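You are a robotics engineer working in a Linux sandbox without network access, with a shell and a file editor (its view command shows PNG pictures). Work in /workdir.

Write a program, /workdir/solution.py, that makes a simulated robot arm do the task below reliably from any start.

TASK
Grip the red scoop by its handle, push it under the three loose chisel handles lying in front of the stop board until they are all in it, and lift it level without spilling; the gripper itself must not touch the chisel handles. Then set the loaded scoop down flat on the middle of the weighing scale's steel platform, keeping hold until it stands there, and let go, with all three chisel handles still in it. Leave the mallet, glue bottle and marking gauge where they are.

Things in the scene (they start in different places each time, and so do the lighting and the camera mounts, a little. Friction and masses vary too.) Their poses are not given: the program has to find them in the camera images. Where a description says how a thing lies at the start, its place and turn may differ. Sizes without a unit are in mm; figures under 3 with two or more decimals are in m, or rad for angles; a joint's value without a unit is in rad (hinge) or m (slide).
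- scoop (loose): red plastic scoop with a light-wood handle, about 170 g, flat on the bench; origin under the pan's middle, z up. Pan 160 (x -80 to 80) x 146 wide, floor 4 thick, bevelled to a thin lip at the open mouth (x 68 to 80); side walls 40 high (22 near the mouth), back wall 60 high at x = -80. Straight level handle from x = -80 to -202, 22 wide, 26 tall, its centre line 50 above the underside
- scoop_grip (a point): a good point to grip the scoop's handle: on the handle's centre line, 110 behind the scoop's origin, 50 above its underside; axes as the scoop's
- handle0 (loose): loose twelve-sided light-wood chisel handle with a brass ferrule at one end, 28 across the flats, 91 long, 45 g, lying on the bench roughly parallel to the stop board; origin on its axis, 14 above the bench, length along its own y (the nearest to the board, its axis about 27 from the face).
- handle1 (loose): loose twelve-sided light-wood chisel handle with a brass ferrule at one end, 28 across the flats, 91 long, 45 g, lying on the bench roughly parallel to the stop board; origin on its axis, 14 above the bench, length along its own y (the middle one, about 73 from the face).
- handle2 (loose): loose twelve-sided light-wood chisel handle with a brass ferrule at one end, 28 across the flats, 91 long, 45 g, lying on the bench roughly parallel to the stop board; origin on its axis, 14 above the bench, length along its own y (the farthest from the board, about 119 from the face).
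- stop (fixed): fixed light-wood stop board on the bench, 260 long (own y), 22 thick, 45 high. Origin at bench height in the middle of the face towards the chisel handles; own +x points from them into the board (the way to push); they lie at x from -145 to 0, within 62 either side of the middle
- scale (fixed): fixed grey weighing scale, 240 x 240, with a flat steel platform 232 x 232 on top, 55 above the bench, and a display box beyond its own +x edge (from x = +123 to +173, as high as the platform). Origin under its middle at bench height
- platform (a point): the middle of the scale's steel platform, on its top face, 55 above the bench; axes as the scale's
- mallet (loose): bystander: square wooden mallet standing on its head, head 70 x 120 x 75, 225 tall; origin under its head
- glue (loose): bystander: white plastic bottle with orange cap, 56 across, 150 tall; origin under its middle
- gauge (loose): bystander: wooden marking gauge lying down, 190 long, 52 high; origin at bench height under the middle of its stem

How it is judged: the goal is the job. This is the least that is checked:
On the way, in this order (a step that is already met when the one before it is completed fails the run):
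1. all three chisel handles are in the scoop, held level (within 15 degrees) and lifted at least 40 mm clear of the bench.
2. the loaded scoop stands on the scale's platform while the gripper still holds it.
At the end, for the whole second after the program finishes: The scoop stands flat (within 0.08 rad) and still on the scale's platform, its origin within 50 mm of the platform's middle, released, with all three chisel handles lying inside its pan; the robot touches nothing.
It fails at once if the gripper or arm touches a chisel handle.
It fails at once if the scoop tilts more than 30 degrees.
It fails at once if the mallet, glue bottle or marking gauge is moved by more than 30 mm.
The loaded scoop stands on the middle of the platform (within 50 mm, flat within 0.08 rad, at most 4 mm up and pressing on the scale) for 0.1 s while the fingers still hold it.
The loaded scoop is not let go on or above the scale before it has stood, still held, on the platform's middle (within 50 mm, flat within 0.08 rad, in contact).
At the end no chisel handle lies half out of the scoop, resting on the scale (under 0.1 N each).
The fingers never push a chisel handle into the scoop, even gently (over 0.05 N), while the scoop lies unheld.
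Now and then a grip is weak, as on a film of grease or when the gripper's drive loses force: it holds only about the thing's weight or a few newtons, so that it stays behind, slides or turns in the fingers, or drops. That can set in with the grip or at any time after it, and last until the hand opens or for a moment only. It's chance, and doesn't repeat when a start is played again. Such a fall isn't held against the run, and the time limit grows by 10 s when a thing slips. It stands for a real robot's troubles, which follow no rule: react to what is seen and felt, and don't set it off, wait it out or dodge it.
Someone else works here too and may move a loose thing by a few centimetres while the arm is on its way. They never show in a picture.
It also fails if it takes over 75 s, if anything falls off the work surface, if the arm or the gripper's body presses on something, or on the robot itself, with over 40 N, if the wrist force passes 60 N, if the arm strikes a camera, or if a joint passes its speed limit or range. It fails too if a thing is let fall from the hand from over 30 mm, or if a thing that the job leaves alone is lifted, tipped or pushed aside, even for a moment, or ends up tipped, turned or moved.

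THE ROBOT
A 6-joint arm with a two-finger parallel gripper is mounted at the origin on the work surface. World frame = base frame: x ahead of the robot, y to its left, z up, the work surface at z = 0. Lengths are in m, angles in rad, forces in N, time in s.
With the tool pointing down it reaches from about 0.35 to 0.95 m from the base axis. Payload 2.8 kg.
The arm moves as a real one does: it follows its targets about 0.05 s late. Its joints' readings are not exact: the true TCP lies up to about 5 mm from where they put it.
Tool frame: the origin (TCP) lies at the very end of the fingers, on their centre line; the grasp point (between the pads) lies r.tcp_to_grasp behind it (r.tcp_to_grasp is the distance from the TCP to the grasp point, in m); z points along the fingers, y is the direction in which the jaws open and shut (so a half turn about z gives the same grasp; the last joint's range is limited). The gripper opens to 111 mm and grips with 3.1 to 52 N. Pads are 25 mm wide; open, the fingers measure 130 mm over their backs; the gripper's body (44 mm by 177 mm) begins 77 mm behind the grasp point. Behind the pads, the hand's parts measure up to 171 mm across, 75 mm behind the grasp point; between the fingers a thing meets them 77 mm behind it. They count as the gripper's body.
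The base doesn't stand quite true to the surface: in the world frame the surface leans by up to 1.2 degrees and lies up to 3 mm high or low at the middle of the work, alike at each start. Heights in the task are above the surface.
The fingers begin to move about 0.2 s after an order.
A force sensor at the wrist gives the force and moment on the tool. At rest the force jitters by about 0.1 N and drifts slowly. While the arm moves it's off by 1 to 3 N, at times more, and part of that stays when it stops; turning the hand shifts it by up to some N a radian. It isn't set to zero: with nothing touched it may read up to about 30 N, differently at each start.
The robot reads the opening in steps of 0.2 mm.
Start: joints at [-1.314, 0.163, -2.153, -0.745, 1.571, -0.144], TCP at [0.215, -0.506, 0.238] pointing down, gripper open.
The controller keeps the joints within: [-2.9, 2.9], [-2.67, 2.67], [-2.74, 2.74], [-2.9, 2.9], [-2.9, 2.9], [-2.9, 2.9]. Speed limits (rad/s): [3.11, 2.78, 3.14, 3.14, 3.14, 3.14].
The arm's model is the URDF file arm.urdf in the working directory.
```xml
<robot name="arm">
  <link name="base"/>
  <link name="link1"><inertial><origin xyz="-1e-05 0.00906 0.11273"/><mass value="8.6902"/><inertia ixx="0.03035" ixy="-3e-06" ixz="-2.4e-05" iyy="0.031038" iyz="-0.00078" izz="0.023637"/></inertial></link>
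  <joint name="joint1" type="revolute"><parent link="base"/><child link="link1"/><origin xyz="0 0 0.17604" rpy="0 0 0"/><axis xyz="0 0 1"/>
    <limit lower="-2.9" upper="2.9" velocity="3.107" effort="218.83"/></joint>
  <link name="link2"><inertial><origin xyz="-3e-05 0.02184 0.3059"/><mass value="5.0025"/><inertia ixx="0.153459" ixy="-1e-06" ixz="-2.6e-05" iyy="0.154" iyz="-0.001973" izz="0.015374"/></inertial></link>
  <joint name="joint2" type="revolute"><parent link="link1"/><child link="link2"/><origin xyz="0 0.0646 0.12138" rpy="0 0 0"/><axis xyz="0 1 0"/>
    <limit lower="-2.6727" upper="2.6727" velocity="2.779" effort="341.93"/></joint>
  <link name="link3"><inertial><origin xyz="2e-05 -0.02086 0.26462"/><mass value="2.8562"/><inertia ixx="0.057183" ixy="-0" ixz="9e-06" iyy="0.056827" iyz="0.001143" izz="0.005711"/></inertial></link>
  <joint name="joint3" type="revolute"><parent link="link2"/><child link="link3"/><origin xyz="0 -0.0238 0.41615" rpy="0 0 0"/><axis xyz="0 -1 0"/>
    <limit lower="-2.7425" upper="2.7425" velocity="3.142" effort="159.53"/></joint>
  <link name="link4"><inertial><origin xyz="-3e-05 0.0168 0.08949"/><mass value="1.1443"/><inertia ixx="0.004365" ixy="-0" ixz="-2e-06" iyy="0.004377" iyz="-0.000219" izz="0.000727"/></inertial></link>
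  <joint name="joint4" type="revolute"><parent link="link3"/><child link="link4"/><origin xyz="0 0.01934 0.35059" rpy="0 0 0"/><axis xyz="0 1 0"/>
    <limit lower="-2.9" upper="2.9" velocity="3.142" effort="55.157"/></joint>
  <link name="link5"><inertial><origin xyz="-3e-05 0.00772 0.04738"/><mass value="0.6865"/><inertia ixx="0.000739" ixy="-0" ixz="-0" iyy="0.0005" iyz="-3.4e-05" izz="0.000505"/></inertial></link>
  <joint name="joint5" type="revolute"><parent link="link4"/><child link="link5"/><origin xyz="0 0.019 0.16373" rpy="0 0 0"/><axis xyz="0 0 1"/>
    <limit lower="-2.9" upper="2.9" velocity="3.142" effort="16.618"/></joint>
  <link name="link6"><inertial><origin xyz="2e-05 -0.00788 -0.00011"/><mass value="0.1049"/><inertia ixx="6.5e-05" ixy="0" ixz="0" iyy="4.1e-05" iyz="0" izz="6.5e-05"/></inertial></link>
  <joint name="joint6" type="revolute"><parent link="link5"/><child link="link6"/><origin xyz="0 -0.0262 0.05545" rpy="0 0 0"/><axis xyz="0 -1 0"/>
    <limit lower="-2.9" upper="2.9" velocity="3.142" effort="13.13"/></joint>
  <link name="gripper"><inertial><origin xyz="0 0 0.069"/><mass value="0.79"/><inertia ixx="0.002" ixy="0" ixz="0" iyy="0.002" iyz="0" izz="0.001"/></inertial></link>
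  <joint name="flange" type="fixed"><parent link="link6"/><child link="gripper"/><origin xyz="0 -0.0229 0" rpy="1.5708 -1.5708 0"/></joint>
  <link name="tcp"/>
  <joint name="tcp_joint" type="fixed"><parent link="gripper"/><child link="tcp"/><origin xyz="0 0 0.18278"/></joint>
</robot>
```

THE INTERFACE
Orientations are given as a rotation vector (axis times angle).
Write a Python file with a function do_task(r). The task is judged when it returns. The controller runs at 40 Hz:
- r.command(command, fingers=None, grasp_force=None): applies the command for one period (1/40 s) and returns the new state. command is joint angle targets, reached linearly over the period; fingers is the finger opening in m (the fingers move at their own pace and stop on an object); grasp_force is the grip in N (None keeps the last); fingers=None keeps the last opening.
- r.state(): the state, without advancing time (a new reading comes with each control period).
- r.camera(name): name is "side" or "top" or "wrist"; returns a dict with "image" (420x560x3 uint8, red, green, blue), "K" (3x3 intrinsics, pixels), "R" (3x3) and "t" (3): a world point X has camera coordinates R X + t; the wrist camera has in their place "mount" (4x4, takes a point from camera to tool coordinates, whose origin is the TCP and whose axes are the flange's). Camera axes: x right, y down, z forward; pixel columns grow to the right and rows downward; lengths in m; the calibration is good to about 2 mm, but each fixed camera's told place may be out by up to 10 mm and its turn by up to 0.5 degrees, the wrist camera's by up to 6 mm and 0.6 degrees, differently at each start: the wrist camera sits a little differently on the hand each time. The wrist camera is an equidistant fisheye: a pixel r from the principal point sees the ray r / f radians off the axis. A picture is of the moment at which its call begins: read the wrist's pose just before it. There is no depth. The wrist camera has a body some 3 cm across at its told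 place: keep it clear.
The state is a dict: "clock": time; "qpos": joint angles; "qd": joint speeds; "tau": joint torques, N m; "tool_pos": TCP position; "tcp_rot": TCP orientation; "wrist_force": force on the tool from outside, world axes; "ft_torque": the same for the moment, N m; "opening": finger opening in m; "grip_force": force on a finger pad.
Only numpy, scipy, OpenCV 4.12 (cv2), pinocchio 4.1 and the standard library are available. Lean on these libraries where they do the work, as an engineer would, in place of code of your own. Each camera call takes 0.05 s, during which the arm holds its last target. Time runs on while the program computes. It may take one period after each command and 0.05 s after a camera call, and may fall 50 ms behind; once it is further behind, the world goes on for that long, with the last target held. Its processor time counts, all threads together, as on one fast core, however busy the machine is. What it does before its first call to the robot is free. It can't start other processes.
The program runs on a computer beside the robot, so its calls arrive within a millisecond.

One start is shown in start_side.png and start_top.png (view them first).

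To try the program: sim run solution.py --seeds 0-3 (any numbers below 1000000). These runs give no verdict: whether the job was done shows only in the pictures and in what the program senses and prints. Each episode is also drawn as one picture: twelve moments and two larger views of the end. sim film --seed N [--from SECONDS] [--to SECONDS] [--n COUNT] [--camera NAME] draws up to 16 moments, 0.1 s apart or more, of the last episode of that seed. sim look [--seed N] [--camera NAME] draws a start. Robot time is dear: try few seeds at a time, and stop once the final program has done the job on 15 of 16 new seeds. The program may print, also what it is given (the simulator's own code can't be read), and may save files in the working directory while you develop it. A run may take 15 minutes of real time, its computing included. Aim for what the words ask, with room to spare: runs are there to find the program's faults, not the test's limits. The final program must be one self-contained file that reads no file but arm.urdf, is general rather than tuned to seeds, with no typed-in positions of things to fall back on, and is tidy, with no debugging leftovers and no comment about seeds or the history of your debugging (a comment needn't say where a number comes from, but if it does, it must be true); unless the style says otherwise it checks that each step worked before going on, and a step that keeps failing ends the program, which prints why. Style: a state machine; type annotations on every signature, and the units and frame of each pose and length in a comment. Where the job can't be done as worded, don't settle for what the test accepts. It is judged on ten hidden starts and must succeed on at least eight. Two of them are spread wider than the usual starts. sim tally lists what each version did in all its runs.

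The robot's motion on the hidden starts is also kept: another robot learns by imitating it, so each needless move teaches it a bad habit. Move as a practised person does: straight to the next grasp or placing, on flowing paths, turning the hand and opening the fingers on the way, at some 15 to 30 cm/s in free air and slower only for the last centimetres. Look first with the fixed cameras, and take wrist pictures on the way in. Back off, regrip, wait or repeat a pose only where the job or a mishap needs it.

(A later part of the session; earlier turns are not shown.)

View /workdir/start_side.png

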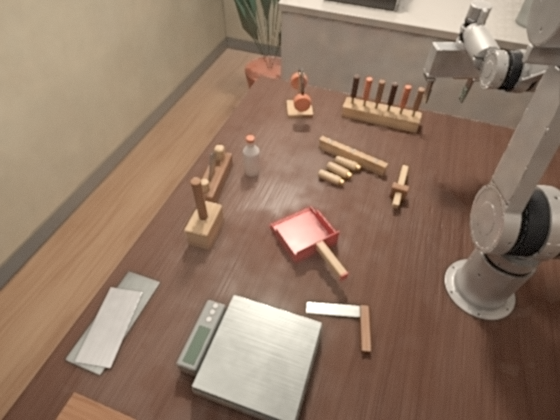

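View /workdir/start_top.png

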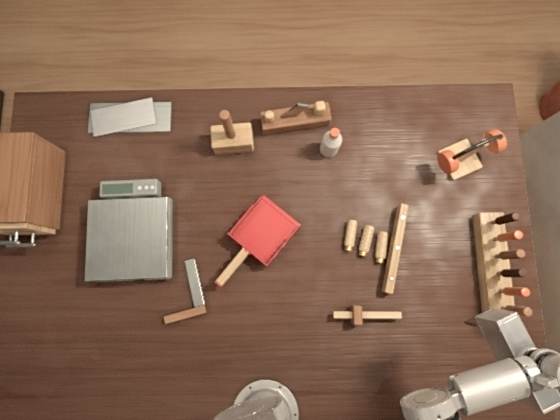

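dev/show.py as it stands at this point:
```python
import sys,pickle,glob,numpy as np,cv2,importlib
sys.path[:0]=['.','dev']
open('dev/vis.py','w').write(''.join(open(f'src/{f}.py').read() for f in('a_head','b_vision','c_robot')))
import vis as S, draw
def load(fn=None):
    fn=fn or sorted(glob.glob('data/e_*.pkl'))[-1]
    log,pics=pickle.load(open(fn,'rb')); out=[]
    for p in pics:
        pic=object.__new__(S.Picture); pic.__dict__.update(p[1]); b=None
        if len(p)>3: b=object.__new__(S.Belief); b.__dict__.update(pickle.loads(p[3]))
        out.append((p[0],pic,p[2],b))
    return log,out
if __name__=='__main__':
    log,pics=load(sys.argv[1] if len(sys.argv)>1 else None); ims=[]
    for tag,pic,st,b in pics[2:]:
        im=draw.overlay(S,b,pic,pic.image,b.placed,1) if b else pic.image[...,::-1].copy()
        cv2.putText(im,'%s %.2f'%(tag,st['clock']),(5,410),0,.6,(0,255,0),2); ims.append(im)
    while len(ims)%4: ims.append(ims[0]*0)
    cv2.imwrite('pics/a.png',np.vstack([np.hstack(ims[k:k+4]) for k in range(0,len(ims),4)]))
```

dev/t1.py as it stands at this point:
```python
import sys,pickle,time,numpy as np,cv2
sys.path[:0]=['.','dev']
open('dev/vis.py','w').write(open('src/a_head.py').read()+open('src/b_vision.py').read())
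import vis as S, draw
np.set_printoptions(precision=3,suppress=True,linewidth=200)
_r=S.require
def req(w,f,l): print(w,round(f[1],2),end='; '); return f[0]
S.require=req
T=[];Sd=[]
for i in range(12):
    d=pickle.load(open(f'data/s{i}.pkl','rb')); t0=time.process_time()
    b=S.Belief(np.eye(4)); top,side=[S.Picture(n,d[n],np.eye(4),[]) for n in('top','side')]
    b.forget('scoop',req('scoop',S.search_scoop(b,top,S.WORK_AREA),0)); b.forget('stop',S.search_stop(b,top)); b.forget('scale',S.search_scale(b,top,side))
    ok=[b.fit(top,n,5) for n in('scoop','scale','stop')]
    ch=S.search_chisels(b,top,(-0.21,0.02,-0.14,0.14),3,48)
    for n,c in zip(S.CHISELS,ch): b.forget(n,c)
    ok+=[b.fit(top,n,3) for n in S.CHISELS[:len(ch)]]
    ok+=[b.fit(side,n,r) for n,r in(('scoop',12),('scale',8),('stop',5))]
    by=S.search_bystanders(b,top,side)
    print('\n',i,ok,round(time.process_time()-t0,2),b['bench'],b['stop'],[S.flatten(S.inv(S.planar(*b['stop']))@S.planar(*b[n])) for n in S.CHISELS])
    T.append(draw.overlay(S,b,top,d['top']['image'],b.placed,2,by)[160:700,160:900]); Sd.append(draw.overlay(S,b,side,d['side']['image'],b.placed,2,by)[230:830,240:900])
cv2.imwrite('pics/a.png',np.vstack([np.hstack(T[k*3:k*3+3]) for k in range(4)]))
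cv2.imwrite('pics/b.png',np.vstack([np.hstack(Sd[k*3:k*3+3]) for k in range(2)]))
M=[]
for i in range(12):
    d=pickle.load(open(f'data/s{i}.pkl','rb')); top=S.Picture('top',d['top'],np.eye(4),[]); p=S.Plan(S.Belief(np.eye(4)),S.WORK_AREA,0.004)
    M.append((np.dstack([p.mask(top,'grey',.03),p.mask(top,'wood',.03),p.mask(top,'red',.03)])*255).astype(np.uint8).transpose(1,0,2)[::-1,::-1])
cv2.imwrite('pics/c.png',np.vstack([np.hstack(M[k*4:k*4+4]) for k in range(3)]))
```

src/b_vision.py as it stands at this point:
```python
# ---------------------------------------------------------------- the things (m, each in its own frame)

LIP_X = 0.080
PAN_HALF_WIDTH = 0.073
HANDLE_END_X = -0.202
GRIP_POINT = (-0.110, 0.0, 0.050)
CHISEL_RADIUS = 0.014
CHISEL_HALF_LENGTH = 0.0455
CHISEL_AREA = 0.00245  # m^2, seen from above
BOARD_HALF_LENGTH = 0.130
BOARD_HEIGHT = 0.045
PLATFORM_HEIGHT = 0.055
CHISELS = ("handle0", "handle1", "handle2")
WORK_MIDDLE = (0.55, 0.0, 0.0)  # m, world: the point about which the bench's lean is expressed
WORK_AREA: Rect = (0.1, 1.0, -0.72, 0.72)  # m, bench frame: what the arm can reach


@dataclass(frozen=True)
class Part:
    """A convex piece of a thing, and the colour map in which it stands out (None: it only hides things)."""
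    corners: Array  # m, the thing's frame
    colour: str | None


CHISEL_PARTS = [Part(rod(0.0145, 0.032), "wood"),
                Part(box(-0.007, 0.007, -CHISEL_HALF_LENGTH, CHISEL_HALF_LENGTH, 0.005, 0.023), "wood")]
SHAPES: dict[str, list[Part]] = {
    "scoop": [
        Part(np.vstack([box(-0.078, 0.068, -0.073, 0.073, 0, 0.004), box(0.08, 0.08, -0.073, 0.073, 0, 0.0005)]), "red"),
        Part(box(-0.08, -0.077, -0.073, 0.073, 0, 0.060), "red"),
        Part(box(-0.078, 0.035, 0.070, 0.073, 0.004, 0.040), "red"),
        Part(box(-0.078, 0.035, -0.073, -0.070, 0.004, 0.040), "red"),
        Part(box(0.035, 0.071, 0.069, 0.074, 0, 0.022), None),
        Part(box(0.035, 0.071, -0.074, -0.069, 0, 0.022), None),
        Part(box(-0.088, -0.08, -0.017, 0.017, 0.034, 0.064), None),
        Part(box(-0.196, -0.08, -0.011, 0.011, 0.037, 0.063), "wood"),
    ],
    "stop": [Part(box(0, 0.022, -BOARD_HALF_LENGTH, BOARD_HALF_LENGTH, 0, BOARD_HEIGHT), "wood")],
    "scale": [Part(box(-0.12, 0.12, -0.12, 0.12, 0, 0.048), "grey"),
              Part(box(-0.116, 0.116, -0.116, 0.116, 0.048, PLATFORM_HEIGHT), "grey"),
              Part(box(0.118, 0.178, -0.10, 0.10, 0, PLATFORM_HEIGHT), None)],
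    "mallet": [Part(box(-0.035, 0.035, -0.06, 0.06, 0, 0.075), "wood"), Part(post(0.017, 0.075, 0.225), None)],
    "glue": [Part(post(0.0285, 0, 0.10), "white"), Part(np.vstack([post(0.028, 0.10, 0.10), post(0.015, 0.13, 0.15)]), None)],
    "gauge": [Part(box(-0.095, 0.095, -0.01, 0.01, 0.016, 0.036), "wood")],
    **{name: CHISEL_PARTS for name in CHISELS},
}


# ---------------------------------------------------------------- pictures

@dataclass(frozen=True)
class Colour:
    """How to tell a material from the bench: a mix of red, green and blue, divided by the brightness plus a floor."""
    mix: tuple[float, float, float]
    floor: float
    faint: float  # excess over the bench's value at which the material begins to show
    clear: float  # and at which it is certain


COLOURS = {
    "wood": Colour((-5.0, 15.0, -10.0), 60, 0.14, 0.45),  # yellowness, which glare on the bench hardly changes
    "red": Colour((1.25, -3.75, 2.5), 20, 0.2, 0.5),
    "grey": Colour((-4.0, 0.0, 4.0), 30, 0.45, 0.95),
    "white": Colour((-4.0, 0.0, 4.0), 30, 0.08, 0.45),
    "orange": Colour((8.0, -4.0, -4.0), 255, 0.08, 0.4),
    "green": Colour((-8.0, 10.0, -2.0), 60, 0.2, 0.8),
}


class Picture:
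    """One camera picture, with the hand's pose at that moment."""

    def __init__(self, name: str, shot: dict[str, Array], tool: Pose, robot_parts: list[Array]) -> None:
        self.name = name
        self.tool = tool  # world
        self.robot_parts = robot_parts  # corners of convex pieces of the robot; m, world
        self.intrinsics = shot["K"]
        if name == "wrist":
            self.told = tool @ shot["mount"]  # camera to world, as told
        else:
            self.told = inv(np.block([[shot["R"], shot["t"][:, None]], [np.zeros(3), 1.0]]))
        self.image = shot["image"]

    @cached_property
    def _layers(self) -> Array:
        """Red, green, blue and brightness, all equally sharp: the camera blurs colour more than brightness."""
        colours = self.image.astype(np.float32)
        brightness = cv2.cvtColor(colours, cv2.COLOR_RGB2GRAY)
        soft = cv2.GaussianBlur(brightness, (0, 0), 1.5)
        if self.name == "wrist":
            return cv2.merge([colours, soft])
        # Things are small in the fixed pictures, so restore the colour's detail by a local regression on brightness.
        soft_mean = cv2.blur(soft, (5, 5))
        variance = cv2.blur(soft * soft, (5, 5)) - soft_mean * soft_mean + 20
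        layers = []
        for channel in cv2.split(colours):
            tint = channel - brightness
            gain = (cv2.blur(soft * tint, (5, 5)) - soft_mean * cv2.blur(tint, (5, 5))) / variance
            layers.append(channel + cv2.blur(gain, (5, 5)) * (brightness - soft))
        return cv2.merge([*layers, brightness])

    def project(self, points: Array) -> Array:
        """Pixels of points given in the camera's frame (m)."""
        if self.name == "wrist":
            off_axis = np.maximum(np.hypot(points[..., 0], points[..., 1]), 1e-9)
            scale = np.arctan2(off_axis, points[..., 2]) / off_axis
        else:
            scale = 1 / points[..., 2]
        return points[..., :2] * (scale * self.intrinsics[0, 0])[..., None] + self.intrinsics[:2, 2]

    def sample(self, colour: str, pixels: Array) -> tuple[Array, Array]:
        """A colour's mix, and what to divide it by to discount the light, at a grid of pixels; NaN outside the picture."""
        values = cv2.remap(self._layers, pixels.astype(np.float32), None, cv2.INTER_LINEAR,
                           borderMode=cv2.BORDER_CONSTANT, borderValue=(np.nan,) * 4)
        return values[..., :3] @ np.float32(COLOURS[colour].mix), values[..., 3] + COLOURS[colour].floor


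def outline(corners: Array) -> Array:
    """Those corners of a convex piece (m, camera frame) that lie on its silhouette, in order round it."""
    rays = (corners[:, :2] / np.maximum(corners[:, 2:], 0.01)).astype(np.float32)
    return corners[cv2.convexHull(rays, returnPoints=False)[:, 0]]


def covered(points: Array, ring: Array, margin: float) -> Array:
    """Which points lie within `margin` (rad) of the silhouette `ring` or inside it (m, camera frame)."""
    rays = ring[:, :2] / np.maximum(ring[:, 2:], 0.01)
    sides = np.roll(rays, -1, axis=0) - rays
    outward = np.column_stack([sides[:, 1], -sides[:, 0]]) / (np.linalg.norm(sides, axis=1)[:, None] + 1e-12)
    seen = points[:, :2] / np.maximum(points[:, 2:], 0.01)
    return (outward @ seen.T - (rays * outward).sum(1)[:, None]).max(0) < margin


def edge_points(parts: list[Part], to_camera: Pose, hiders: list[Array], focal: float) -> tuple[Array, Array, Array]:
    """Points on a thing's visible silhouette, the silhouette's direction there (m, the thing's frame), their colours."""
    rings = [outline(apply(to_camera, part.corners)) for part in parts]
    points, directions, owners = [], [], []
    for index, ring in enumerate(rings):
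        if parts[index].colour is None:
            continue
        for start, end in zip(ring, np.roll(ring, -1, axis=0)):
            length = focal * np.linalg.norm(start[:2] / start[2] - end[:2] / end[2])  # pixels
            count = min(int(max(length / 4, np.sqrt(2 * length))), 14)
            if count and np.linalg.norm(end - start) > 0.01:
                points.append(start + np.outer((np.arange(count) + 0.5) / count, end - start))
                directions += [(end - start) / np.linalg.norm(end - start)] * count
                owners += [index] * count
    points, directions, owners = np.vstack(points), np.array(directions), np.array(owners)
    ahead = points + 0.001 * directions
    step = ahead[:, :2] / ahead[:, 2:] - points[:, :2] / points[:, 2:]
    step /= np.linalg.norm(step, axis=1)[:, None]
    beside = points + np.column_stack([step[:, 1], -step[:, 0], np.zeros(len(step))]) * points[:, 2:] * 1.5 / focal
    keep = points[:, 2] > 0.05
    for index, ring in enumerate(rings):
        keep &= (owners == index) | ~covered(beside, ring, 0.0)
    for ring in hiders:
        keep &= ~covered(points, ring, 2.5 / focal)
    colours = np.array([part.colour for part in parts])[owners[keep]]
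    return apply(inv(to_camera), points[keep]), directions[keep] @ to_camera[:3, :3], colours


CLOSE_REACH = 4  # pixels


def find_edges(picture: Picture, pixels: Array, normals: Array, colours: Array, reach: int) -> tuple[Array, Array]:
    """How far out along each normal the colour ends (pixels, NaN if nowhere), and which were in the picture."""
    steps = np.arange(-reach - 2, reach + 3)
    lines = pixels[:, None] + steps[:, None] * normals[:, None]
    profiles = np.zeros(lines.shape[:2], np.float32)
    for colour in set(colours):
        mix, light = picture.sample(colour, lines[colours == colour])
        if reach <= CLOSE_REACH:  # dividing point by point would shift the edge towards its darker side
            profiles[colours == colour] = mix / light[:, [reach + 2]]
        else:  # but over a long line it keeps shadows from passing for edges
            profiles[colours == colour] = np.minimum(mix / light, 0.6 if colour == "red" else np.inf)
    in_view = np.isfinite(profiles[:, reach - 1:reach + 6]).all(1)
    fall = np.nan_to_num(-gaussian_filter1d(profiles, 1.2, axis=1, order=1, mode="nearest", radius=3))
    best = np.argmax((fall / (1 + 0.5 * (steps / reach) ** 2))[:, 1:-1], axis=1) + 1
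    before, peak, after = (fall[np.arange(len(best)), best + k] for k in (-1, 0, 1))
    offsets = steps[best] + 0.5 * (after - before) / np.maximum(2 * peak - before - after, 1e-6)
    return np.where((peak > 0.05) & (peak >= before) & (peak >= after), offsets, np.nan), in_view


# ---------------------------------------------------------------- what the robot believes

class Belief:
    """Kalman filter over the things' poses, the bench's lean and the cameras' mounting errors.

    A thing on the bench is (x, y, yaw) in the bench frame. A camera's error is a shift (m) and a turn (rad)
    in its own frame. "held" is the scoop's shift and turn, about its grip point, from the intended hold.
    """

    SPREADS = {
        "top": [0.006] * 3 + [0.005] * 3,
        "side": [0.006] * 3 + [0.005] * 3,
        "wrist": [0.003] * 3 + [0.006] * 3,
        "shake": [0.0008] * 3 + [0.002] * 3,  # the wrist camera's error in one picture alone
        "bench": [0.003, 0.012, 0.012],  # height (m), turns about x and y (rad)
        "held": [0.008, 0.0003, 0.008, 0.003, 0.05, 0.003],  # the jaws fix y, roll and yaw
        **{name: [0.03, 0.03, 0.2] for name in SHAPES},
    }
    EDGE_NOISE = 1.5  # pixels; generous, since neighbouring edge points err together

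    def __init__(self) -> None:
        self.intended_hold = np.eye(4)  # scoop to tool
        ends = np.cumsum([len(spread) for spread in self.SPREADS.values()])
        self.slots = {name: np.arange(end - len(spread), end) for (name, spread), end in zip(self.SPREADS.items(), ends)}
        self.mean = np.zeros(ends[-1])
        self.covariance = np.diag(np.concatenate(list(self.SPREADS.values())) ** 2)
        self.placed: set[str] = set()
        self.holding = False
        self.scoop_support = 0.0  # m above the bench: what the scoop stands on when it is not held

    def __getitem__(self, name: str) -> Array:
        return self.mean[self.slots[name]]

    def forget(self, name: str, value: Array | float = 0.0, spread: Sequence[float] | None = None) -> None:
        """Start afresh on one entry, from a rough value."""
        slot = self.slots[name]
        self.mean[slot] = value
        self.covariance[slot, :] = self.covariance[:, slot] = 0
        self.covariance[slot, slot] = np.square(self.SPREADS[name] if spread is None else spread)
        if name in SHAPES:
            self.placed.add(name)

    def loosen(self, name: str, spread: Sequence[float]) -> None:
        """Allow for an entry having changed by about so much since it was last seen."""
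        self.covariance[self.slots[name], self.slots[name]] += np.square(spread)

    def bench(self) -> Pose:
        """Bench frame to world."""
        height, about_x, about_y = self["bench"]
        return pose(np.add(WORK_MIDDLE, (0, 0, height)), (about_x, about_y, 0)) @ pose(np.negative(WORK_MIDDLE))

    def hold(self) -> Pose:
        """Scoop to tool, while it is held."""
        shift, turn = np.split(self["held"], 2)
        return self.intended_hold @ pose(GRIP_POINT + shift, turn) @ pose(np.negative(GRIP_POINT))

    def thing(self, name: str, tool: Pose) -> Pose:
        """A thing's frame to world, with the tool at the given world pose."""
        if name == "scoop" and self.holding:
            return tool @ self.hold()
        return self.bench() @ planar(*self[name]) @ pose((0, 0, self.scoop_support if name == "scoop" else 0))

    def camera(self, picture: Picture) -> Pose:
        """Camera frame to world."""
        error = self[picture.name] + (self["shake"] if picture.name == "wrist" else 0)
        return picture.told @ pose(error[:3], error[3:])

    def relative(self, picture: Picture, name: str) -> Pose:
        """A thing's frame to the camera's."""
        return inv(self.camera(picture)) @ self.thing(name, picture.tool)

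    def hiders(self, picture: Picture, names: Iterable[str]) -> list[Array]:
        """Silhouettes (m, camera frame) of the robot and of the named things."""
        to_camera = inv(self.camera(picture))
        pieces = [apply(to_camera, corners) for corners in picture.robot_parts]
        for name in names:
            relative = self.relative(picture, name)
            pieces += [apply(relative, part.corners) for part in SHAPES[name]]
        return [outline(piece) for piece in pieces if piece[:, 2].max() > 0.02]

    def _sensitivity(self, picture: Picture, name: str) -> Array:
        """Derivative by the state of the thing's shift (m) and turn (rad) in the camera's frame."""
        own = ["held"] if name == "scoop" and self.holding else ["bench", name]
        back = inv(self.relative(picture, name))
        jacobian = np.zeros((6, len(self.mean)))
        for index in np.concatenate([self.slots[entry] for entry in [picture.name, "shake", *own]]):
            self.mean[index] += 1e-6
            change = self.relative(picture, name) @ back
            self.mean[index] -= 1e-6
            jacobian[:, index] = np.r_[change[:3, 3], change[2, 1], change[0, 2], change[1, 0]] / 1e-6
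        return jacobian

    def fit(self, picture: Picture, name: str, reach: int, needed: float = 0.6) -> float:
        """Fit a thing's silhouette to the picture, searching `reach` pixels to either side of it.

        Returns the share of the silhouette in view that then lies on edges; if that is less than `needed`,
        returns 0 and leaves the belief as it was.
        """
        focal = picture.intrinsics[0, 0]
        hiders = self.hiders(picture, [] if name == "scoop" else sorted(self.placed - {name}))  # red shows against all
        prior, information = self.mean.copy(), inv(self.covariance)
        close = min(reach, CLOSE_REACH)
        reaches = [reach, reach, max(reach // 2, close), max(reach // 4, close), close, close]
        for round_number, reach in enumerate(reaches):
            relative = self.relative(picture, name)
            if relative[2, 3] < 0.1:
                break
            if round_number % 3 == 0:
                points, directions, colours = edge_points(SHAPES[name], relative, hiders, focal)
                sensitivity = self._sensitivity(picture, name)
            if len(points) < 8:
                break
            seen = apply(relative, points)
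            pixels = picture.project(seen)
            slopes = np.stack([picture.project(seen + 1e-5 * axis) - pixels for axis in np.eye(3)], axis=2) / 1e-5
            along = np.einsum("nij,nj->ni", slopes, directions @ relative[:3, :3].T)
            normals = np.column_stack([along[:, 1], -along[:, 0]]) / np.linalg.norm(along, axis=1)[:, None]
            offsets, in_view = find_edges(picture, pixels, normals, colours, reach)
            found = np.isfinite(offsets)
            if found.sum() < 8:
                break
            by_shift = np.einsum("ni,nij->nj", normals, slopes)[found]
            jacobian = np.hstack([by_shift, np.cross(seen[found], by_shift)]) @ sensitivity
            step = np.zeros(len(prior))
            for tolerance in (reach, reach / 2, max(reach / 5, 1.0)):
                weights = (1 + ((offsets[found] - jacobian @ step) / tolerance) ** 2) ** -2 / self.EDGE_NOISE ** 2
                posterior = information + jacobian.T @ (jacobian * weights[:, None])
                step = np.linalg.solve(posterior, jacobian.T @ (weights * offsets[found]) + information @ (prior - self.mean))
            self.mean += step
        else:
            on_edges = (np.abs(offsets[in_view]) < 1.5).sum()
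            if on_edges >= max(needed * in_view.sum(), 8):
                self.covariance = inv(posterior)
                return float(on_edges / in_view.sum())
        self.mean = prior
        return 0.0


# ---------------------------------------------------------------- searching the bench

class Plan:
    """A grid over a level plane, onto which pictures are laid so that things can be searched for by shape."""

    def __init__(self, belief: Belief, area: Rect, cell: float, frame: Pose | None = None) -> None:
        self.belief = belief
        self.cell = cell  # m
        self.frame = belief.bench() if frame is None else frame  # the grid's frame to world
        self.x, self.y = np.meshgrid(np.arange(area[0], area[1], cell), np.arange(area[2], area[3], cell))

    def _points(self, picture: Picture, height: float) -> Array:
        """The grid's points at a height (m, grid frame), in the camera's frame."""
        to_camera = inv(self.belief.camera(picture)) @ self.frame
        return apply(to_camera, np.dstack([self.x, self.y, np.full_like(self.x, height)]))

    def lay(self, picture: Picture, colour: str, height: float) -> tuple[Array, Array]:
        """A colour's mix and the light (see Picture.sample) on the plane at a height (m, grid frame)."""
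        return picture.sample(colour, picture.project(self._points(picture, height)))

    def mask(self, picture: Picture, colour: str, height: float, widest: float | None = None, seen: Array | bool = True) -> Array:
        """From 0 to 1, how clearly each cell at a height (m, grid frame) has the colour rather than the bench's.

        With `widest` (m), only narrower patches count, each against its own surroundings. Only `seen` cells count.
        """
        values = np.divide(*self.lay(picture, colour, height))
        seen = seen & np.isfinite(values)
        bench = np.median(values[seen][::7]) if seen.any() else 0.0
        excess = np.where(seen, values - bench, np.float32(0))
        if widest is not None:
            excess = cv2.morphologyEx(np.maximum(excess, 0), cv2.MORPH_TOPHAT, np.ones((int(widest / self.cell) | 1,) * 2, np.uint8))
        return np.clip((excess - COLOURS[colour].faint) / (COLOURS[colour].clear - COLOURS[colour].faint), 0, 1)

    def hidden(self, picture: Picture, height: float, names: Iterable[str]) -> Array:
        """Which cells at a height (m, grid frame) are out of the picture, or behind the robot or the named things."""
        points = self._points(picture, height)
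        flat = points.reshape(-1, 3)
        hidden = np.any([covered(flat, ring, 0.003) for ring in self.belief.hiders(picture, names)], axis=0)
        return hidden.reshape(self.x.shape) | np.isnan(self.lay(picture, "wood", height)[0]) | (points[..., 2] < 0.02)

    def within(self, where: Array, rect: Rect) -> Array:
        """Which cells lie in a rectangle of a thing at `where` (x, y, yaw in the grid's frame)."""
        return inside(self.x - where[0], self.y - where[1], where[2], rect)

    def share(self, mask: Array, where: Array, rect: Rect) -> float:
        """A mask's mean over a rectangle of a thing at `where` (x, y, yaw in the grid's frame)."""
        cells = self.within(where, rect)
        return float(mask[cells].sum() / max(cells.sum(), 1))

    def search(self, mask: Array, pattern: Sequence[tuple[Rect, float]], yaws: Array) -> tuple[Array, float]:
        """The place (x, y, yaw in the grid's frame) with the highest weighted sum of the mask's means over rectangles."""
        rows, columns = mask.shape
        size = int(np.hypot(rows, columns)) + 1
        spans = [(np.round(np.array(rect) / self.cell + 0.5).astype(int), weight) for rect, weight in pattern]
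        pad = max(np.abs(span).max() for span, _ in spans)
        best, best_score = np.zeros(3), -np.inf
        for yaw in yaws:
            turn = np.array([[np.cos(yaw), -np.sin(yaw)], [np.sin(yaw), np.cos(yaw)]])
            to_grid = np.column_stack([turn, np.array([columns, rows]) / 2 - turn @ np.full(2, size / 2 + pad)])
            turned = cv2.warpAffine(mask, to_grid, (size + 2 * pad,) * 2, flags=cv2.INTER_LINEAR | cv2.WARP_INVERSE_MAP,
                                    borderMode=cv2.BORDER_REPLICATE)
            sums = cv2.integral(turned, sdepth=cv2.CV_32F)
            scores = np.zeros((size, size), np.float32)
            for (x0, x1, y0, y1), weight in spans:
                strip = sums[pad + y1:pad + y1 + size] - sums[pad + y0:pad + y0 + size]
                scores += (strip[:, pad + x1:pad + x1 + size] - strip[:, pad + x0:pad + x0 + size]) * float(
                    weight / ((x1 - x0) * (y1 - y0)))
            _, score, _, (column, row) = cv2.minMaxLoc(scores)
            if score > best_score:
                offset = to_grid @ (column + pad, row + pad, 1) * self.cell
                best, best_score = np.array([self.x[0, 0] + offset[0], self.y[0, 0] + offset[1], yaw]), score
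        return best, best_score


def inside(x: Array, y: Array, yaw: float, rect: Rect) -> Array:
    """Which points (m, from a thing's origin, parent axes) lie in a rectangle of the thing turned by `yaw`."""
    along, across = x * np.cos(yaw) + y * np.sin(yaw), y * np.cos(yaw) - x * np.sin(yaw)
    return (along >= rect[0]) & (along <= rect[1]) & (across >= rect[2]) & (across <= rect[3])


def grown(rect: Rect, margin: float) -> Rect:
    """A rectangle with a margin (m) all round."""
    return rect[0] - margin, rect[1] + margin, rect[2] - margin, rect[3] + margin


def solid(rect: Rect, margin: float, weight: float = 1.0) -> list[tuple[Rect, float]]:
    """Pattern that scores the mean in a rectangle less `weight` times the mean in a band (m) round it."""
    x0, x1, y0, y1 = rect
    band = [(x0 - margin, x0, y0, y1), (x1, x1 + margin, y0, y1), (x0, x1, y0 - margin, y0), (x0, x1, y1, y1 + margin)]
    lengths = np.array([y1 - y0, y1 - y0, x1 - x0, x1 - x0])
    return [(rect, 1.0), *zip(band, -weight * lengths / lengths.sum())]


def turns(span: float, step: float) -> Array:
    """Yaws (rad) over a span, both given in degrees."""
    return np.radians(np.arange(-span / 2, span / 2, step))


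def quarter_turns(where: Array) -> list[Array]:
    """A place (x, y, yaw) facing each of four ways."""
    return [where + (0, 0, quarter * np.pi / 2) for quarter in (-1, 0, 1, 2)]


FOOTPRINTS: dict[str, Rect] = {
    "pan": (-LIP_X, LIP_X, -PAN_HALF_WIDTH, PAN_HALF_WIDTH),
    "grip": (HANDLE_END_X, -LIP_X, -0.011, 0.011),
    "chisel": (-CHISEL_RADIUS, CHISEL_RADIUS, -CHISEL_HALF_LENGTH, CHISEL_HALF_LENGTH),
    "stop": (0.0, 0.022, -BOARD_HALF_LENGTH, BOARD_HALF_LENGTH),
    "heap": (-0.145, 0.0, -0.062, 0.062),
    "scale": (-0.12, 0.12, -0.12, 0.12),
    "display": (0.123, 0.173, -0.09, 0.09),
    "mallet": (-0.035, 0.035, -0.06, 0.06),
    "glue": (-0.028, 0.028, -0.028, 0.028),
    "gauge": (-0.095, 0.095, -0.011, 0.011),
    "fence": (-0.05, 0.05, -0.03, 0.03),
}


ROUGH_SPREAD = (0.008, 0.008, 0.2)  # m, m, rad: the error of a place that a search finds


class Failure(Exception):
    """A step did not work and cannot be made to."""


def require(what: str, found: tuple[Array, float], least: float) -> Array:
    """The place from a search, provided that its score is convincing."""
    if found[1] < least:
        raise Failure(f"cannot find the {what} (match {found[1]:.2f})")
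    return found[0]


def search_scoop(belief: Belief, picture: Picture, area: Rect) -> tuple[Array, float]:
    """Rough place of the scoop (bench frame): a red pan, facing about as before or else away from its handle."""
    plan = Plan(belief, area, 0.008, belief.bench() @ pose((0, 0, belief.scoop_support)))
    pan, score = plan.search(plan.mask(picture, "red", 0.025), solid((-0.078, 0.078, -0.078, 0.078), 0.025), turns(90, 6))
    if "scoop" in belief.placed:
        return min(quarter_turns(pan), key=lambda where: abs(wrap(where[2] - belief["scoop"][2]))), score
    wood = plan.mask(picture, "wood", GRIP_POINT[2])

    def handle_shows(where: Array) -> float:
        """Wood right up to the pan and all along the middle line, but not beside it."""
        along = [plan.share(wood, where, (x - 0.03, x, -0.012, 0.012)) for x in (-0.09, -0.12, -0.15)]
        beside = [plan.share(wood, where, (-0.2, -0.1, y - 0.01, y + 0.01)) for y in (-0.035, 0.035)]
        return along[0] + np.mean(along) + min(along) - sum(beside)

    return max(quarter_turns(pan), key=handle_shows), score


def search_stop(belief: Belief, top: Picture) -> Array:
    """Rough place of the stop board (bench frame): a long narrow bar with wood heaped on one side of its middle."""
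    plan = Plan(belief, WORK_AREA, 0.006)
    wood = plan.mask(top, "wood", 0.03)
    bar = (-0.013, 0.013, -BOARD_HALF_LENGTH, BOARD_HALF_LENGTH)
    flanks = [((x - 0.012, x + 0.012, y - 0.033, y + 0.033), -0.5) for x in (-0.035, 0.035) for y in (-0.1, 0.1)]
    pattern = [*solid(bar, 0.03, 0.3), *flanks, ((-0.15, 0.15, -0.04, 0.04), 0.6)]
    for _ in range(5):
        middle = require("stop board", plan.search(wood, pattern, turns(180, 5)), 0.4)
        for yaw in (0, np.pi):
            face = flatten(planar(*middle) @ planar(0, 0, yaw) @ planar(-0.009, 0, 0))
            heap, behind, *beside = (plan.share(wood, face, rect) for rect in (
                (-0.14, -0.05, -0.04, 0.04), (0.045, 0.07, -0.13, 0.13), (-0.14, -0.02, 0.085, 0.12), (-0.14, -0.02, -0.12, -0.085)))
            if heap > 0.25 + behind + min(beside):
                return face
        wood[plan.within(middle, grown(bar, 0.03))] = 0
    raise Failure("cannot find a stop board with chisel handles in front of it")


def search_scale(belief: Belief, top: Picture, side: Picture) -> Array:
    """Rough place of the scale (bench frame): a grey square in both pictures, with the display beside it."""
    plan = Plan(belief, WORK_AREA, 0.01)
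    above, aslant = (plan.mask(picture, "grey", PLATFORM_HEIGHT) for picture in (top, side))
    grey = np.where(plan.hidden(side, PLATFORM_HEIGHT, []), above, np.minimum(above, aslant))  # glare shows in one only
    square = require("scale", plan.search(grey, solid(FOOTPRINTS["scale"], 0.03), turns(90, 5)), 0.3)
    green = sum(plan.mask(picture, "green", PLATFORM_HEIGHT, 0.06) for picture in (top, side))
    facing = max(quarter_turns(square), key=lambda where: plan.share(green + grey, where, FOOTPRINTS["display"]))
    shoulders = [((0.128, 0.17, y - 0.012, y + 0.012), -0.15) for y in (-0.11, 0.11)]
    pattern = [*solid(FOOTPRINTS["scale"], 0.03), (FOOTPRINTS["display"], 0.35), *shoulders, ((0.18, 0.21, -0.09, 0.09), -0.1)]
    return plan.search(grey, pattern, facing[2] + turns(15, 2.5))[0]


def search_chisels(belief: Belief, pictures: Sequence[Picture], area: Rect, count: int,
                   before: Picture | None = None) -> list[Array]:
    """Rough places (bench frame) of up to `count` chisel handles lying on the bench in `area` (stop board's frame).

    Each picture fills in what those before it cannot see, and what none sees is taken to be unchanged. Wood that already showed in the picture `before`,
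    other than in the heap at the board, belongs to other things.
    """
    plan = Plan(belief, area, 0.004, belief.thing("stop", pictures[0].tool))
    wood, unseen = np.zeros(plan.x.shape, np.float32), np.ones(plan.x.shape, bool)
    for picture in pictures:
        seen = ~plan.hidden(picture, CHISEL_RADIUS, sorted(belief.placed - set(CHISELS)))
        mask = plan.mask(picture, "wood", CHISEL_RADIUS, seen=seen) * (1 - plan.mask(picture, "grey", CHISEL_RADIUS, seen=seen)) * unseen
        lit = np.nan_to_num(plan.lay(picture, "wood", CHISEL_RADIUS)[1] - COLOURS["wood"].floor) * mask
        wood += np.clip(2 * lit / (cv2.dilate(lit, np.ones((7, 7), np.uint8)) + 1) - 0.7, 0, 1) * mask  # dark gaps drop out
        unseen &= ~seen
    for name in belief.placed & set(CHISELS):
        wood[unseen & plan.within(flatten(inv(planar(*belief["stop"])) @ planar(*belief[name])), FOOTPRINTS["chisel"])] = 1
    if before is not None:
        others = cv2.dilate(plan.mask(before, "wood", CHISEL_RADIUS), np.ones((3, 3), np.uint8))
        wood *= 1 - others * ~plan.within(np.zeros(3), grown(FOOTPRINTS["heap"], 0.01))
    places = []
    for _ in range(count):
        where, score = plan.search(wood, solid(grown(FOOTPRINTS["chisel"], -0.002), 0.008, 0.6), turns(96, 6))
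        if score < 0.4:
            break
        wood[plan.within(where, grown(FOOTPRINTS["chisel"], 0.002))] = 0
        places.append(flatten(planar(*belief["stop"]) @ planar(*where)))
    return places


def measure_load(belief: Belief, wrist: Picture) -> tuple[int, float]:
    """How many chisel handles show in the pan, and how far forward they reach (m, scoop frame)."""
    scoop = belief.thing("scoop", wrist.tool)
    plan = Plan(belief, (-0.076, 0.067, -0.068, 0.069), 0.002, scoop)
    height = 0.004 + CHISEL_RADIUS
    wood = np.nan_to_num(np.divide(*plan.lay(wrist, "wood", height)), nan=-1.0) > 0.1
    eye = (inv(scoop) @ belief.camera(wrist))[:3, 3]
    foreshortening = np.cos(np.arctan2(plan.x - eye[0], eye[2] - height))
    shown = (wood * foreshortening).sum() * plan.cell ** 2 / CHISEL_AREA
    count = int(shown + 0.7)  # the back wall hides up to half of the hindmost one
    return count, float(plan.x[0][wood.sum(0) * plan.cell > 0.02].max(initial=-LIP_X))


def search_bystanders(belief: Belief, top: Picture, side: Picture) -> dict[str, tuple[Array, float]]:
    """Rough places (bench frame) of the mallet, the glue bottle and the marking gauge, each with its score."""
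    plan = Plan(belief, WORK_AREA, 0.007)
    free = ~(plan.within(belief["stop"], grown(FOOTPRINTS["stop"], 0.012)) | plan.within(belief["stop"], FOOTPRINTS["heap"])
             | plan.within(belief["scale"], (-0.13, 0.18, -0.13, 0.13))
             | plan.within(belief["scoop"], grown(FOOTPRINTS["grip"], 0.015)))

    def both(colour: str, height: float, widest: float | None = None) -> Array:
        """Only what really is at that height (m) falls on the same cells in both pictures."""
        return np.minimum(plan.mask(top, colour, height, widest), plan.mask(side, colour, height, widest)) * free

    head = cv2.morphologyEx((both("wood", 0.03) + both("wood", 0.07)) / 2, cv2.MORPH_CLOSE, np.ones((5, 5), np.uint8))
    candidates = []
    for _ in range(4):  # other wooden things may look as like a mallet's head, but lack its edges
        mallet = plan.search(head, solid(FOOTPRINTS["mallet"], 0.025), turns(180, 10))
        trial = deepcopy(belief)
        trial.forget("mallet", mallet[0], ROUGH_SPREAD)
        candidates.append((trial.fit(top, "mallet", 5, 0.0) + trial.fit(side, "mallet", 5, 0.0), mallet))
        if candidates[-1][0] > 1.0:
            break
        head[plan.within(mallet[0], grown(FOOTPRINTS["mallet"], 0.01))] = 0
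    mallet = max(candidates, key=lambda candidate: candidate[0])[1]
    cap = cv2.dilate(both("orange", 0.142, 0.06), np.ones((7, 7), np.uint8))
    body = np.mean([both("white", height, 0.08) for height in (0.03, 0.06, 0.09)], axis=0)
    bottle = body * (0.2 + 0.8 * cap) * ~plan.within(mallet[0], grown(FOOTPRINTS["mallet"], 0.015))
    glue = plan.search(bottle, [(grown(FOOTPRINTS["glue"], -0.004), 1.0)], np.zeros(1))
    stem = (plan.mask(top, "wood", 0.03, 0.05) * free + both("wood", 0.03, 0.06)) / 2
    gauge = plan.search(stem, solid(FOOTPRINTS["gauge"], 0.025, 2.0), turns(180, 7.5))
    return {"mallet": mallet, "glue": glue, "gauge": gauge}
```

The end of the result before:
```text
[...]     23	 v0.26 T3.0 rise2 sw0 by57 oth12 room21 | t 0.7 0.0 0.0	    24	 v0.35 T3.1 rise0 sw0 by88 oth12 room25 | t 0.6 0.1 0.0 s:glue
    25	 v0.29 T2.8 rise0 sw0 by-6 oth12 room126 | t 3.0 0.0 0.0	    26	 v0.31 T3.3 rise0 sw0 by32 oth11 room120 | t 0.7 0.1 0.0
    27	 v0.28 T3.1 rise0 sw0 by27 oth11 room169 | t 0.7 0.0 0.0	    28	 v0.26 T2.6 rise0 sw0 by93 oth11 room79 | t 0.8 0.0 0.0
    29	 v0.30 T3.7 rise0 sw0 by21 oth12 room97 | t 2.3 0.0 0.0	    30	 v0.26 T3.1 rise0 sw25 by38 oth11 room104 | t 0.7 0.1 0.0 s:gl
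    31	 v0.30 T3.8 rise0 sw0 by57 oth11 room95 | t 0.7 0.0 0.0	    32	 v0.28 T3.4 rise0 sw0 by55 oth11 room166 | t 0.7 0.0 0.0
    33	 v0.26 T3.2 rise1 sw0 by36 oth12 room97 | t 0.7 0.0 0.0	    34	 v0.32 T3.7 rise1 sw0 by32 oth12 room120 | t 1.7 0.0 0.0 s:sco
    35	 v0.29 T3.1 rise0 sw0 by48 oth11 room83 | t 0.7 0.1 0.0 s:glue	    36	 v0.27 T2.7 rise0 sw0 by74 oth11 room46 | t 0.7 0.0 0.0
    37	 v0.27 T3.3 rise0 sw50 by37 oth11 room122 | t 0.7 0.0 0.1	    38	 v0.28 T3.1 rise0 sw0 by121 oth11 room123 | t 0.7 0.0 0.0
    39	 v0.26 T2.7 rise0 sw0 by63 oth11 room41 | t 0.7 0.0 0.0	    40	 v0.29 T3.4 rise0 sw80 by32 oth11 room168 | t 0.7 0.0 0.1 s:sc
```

```bash
cd /workdir; cat > dev/cnt.py <<'E'
import sys,glob; sys.path.insert(0,'dev')
import show,numpy as np,re
S=show.S
src=open('src/b_vision.py').read(); i=src.index('def measure_load'); j=src.index('def search_bystanders')
exec(src[i:j].replace('return count,','return shown,'),S.__dict__)
for f in sorted(glob.glob('data/e_*'))[-int(sys.argv[1]):]:
    log,p=show.load(f); print(f[-8:],*['%s %.2f'%(a[0][:3],S.measure_load(a[3],a[1])[0]) for a in p if a[1].name=='wrist' and a[0] in('lift','set_down','release')])
E
python dev/cnt.py 28
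```

```text
1953.pkl
4447.pkl lif 2.65 set 2.51 rel 2.49
2880.pkl lif 2.58 set 2.66 set 2.67 set 2.67 set 2.67 set 2.67 set 2.67
9967.pkl lif 2.66 set 2.59 set 2.61 set 2.60 set 2.60 set 2.60 set 2.61
6203.pkl lif 2.64 set 2.56 rel 2.61
8562.pkl lif 2.66 set 2.72 rel 2.74
5624.pkl lif 2.51 set 2.57 rel 2.55
0666.pkl lif 2.67 lif 2.66 set 2.69 rel 2.82
3353.pkl
6775.pkl lif 2.56 set 2.55 rel 2.61
7832.pkl lif 2.67 set 2.56 rel 2.66
3290.pkl lif 2.98 set 3.00 rel 2.91
5543.pkl lif 2.90 set 2.88 rel 2.80
3779.pkl lif 2.67 set 2.64 rel 2.70
9015.pkl lif 1.21 lif 1.28
0385.pkl lif 1.70 lif 1.69 lif 1.70 lif 1.70 lif 1.74
2252.pkl lif 2.85 set 2.67 rel 2.69
8158.pkl lif 2.67 set 2.67 rel 2.72
2686.pkl lif 2.88 set 2.89 rel 2.88
6744.pkl lif 2.93 set 2.87 rel 2.88
9374.pkl lif 2.64 lif 2.60 set 2.59 rel 2.69
4235.pkl lif 2.57 lif 2.69 set 2.69 rel 2.76
5119.pkl lif 2.73 lif 2.93 set 2.94 rel 2.96
4997.pkl lif 2.64 lif 2.68 set 2.63 rel 2.62
0769.pkl lif 2.46 set 2.64 rel 2.69
0381.pkl lif 2.71 lif 2.44 set 2.48 rel 2.61
3600.pkl lif 2.62 lif 0.58 lif 0.60
8821.pkl lif 2.67 lif 2.57 set 2.57 rel 2.61
```

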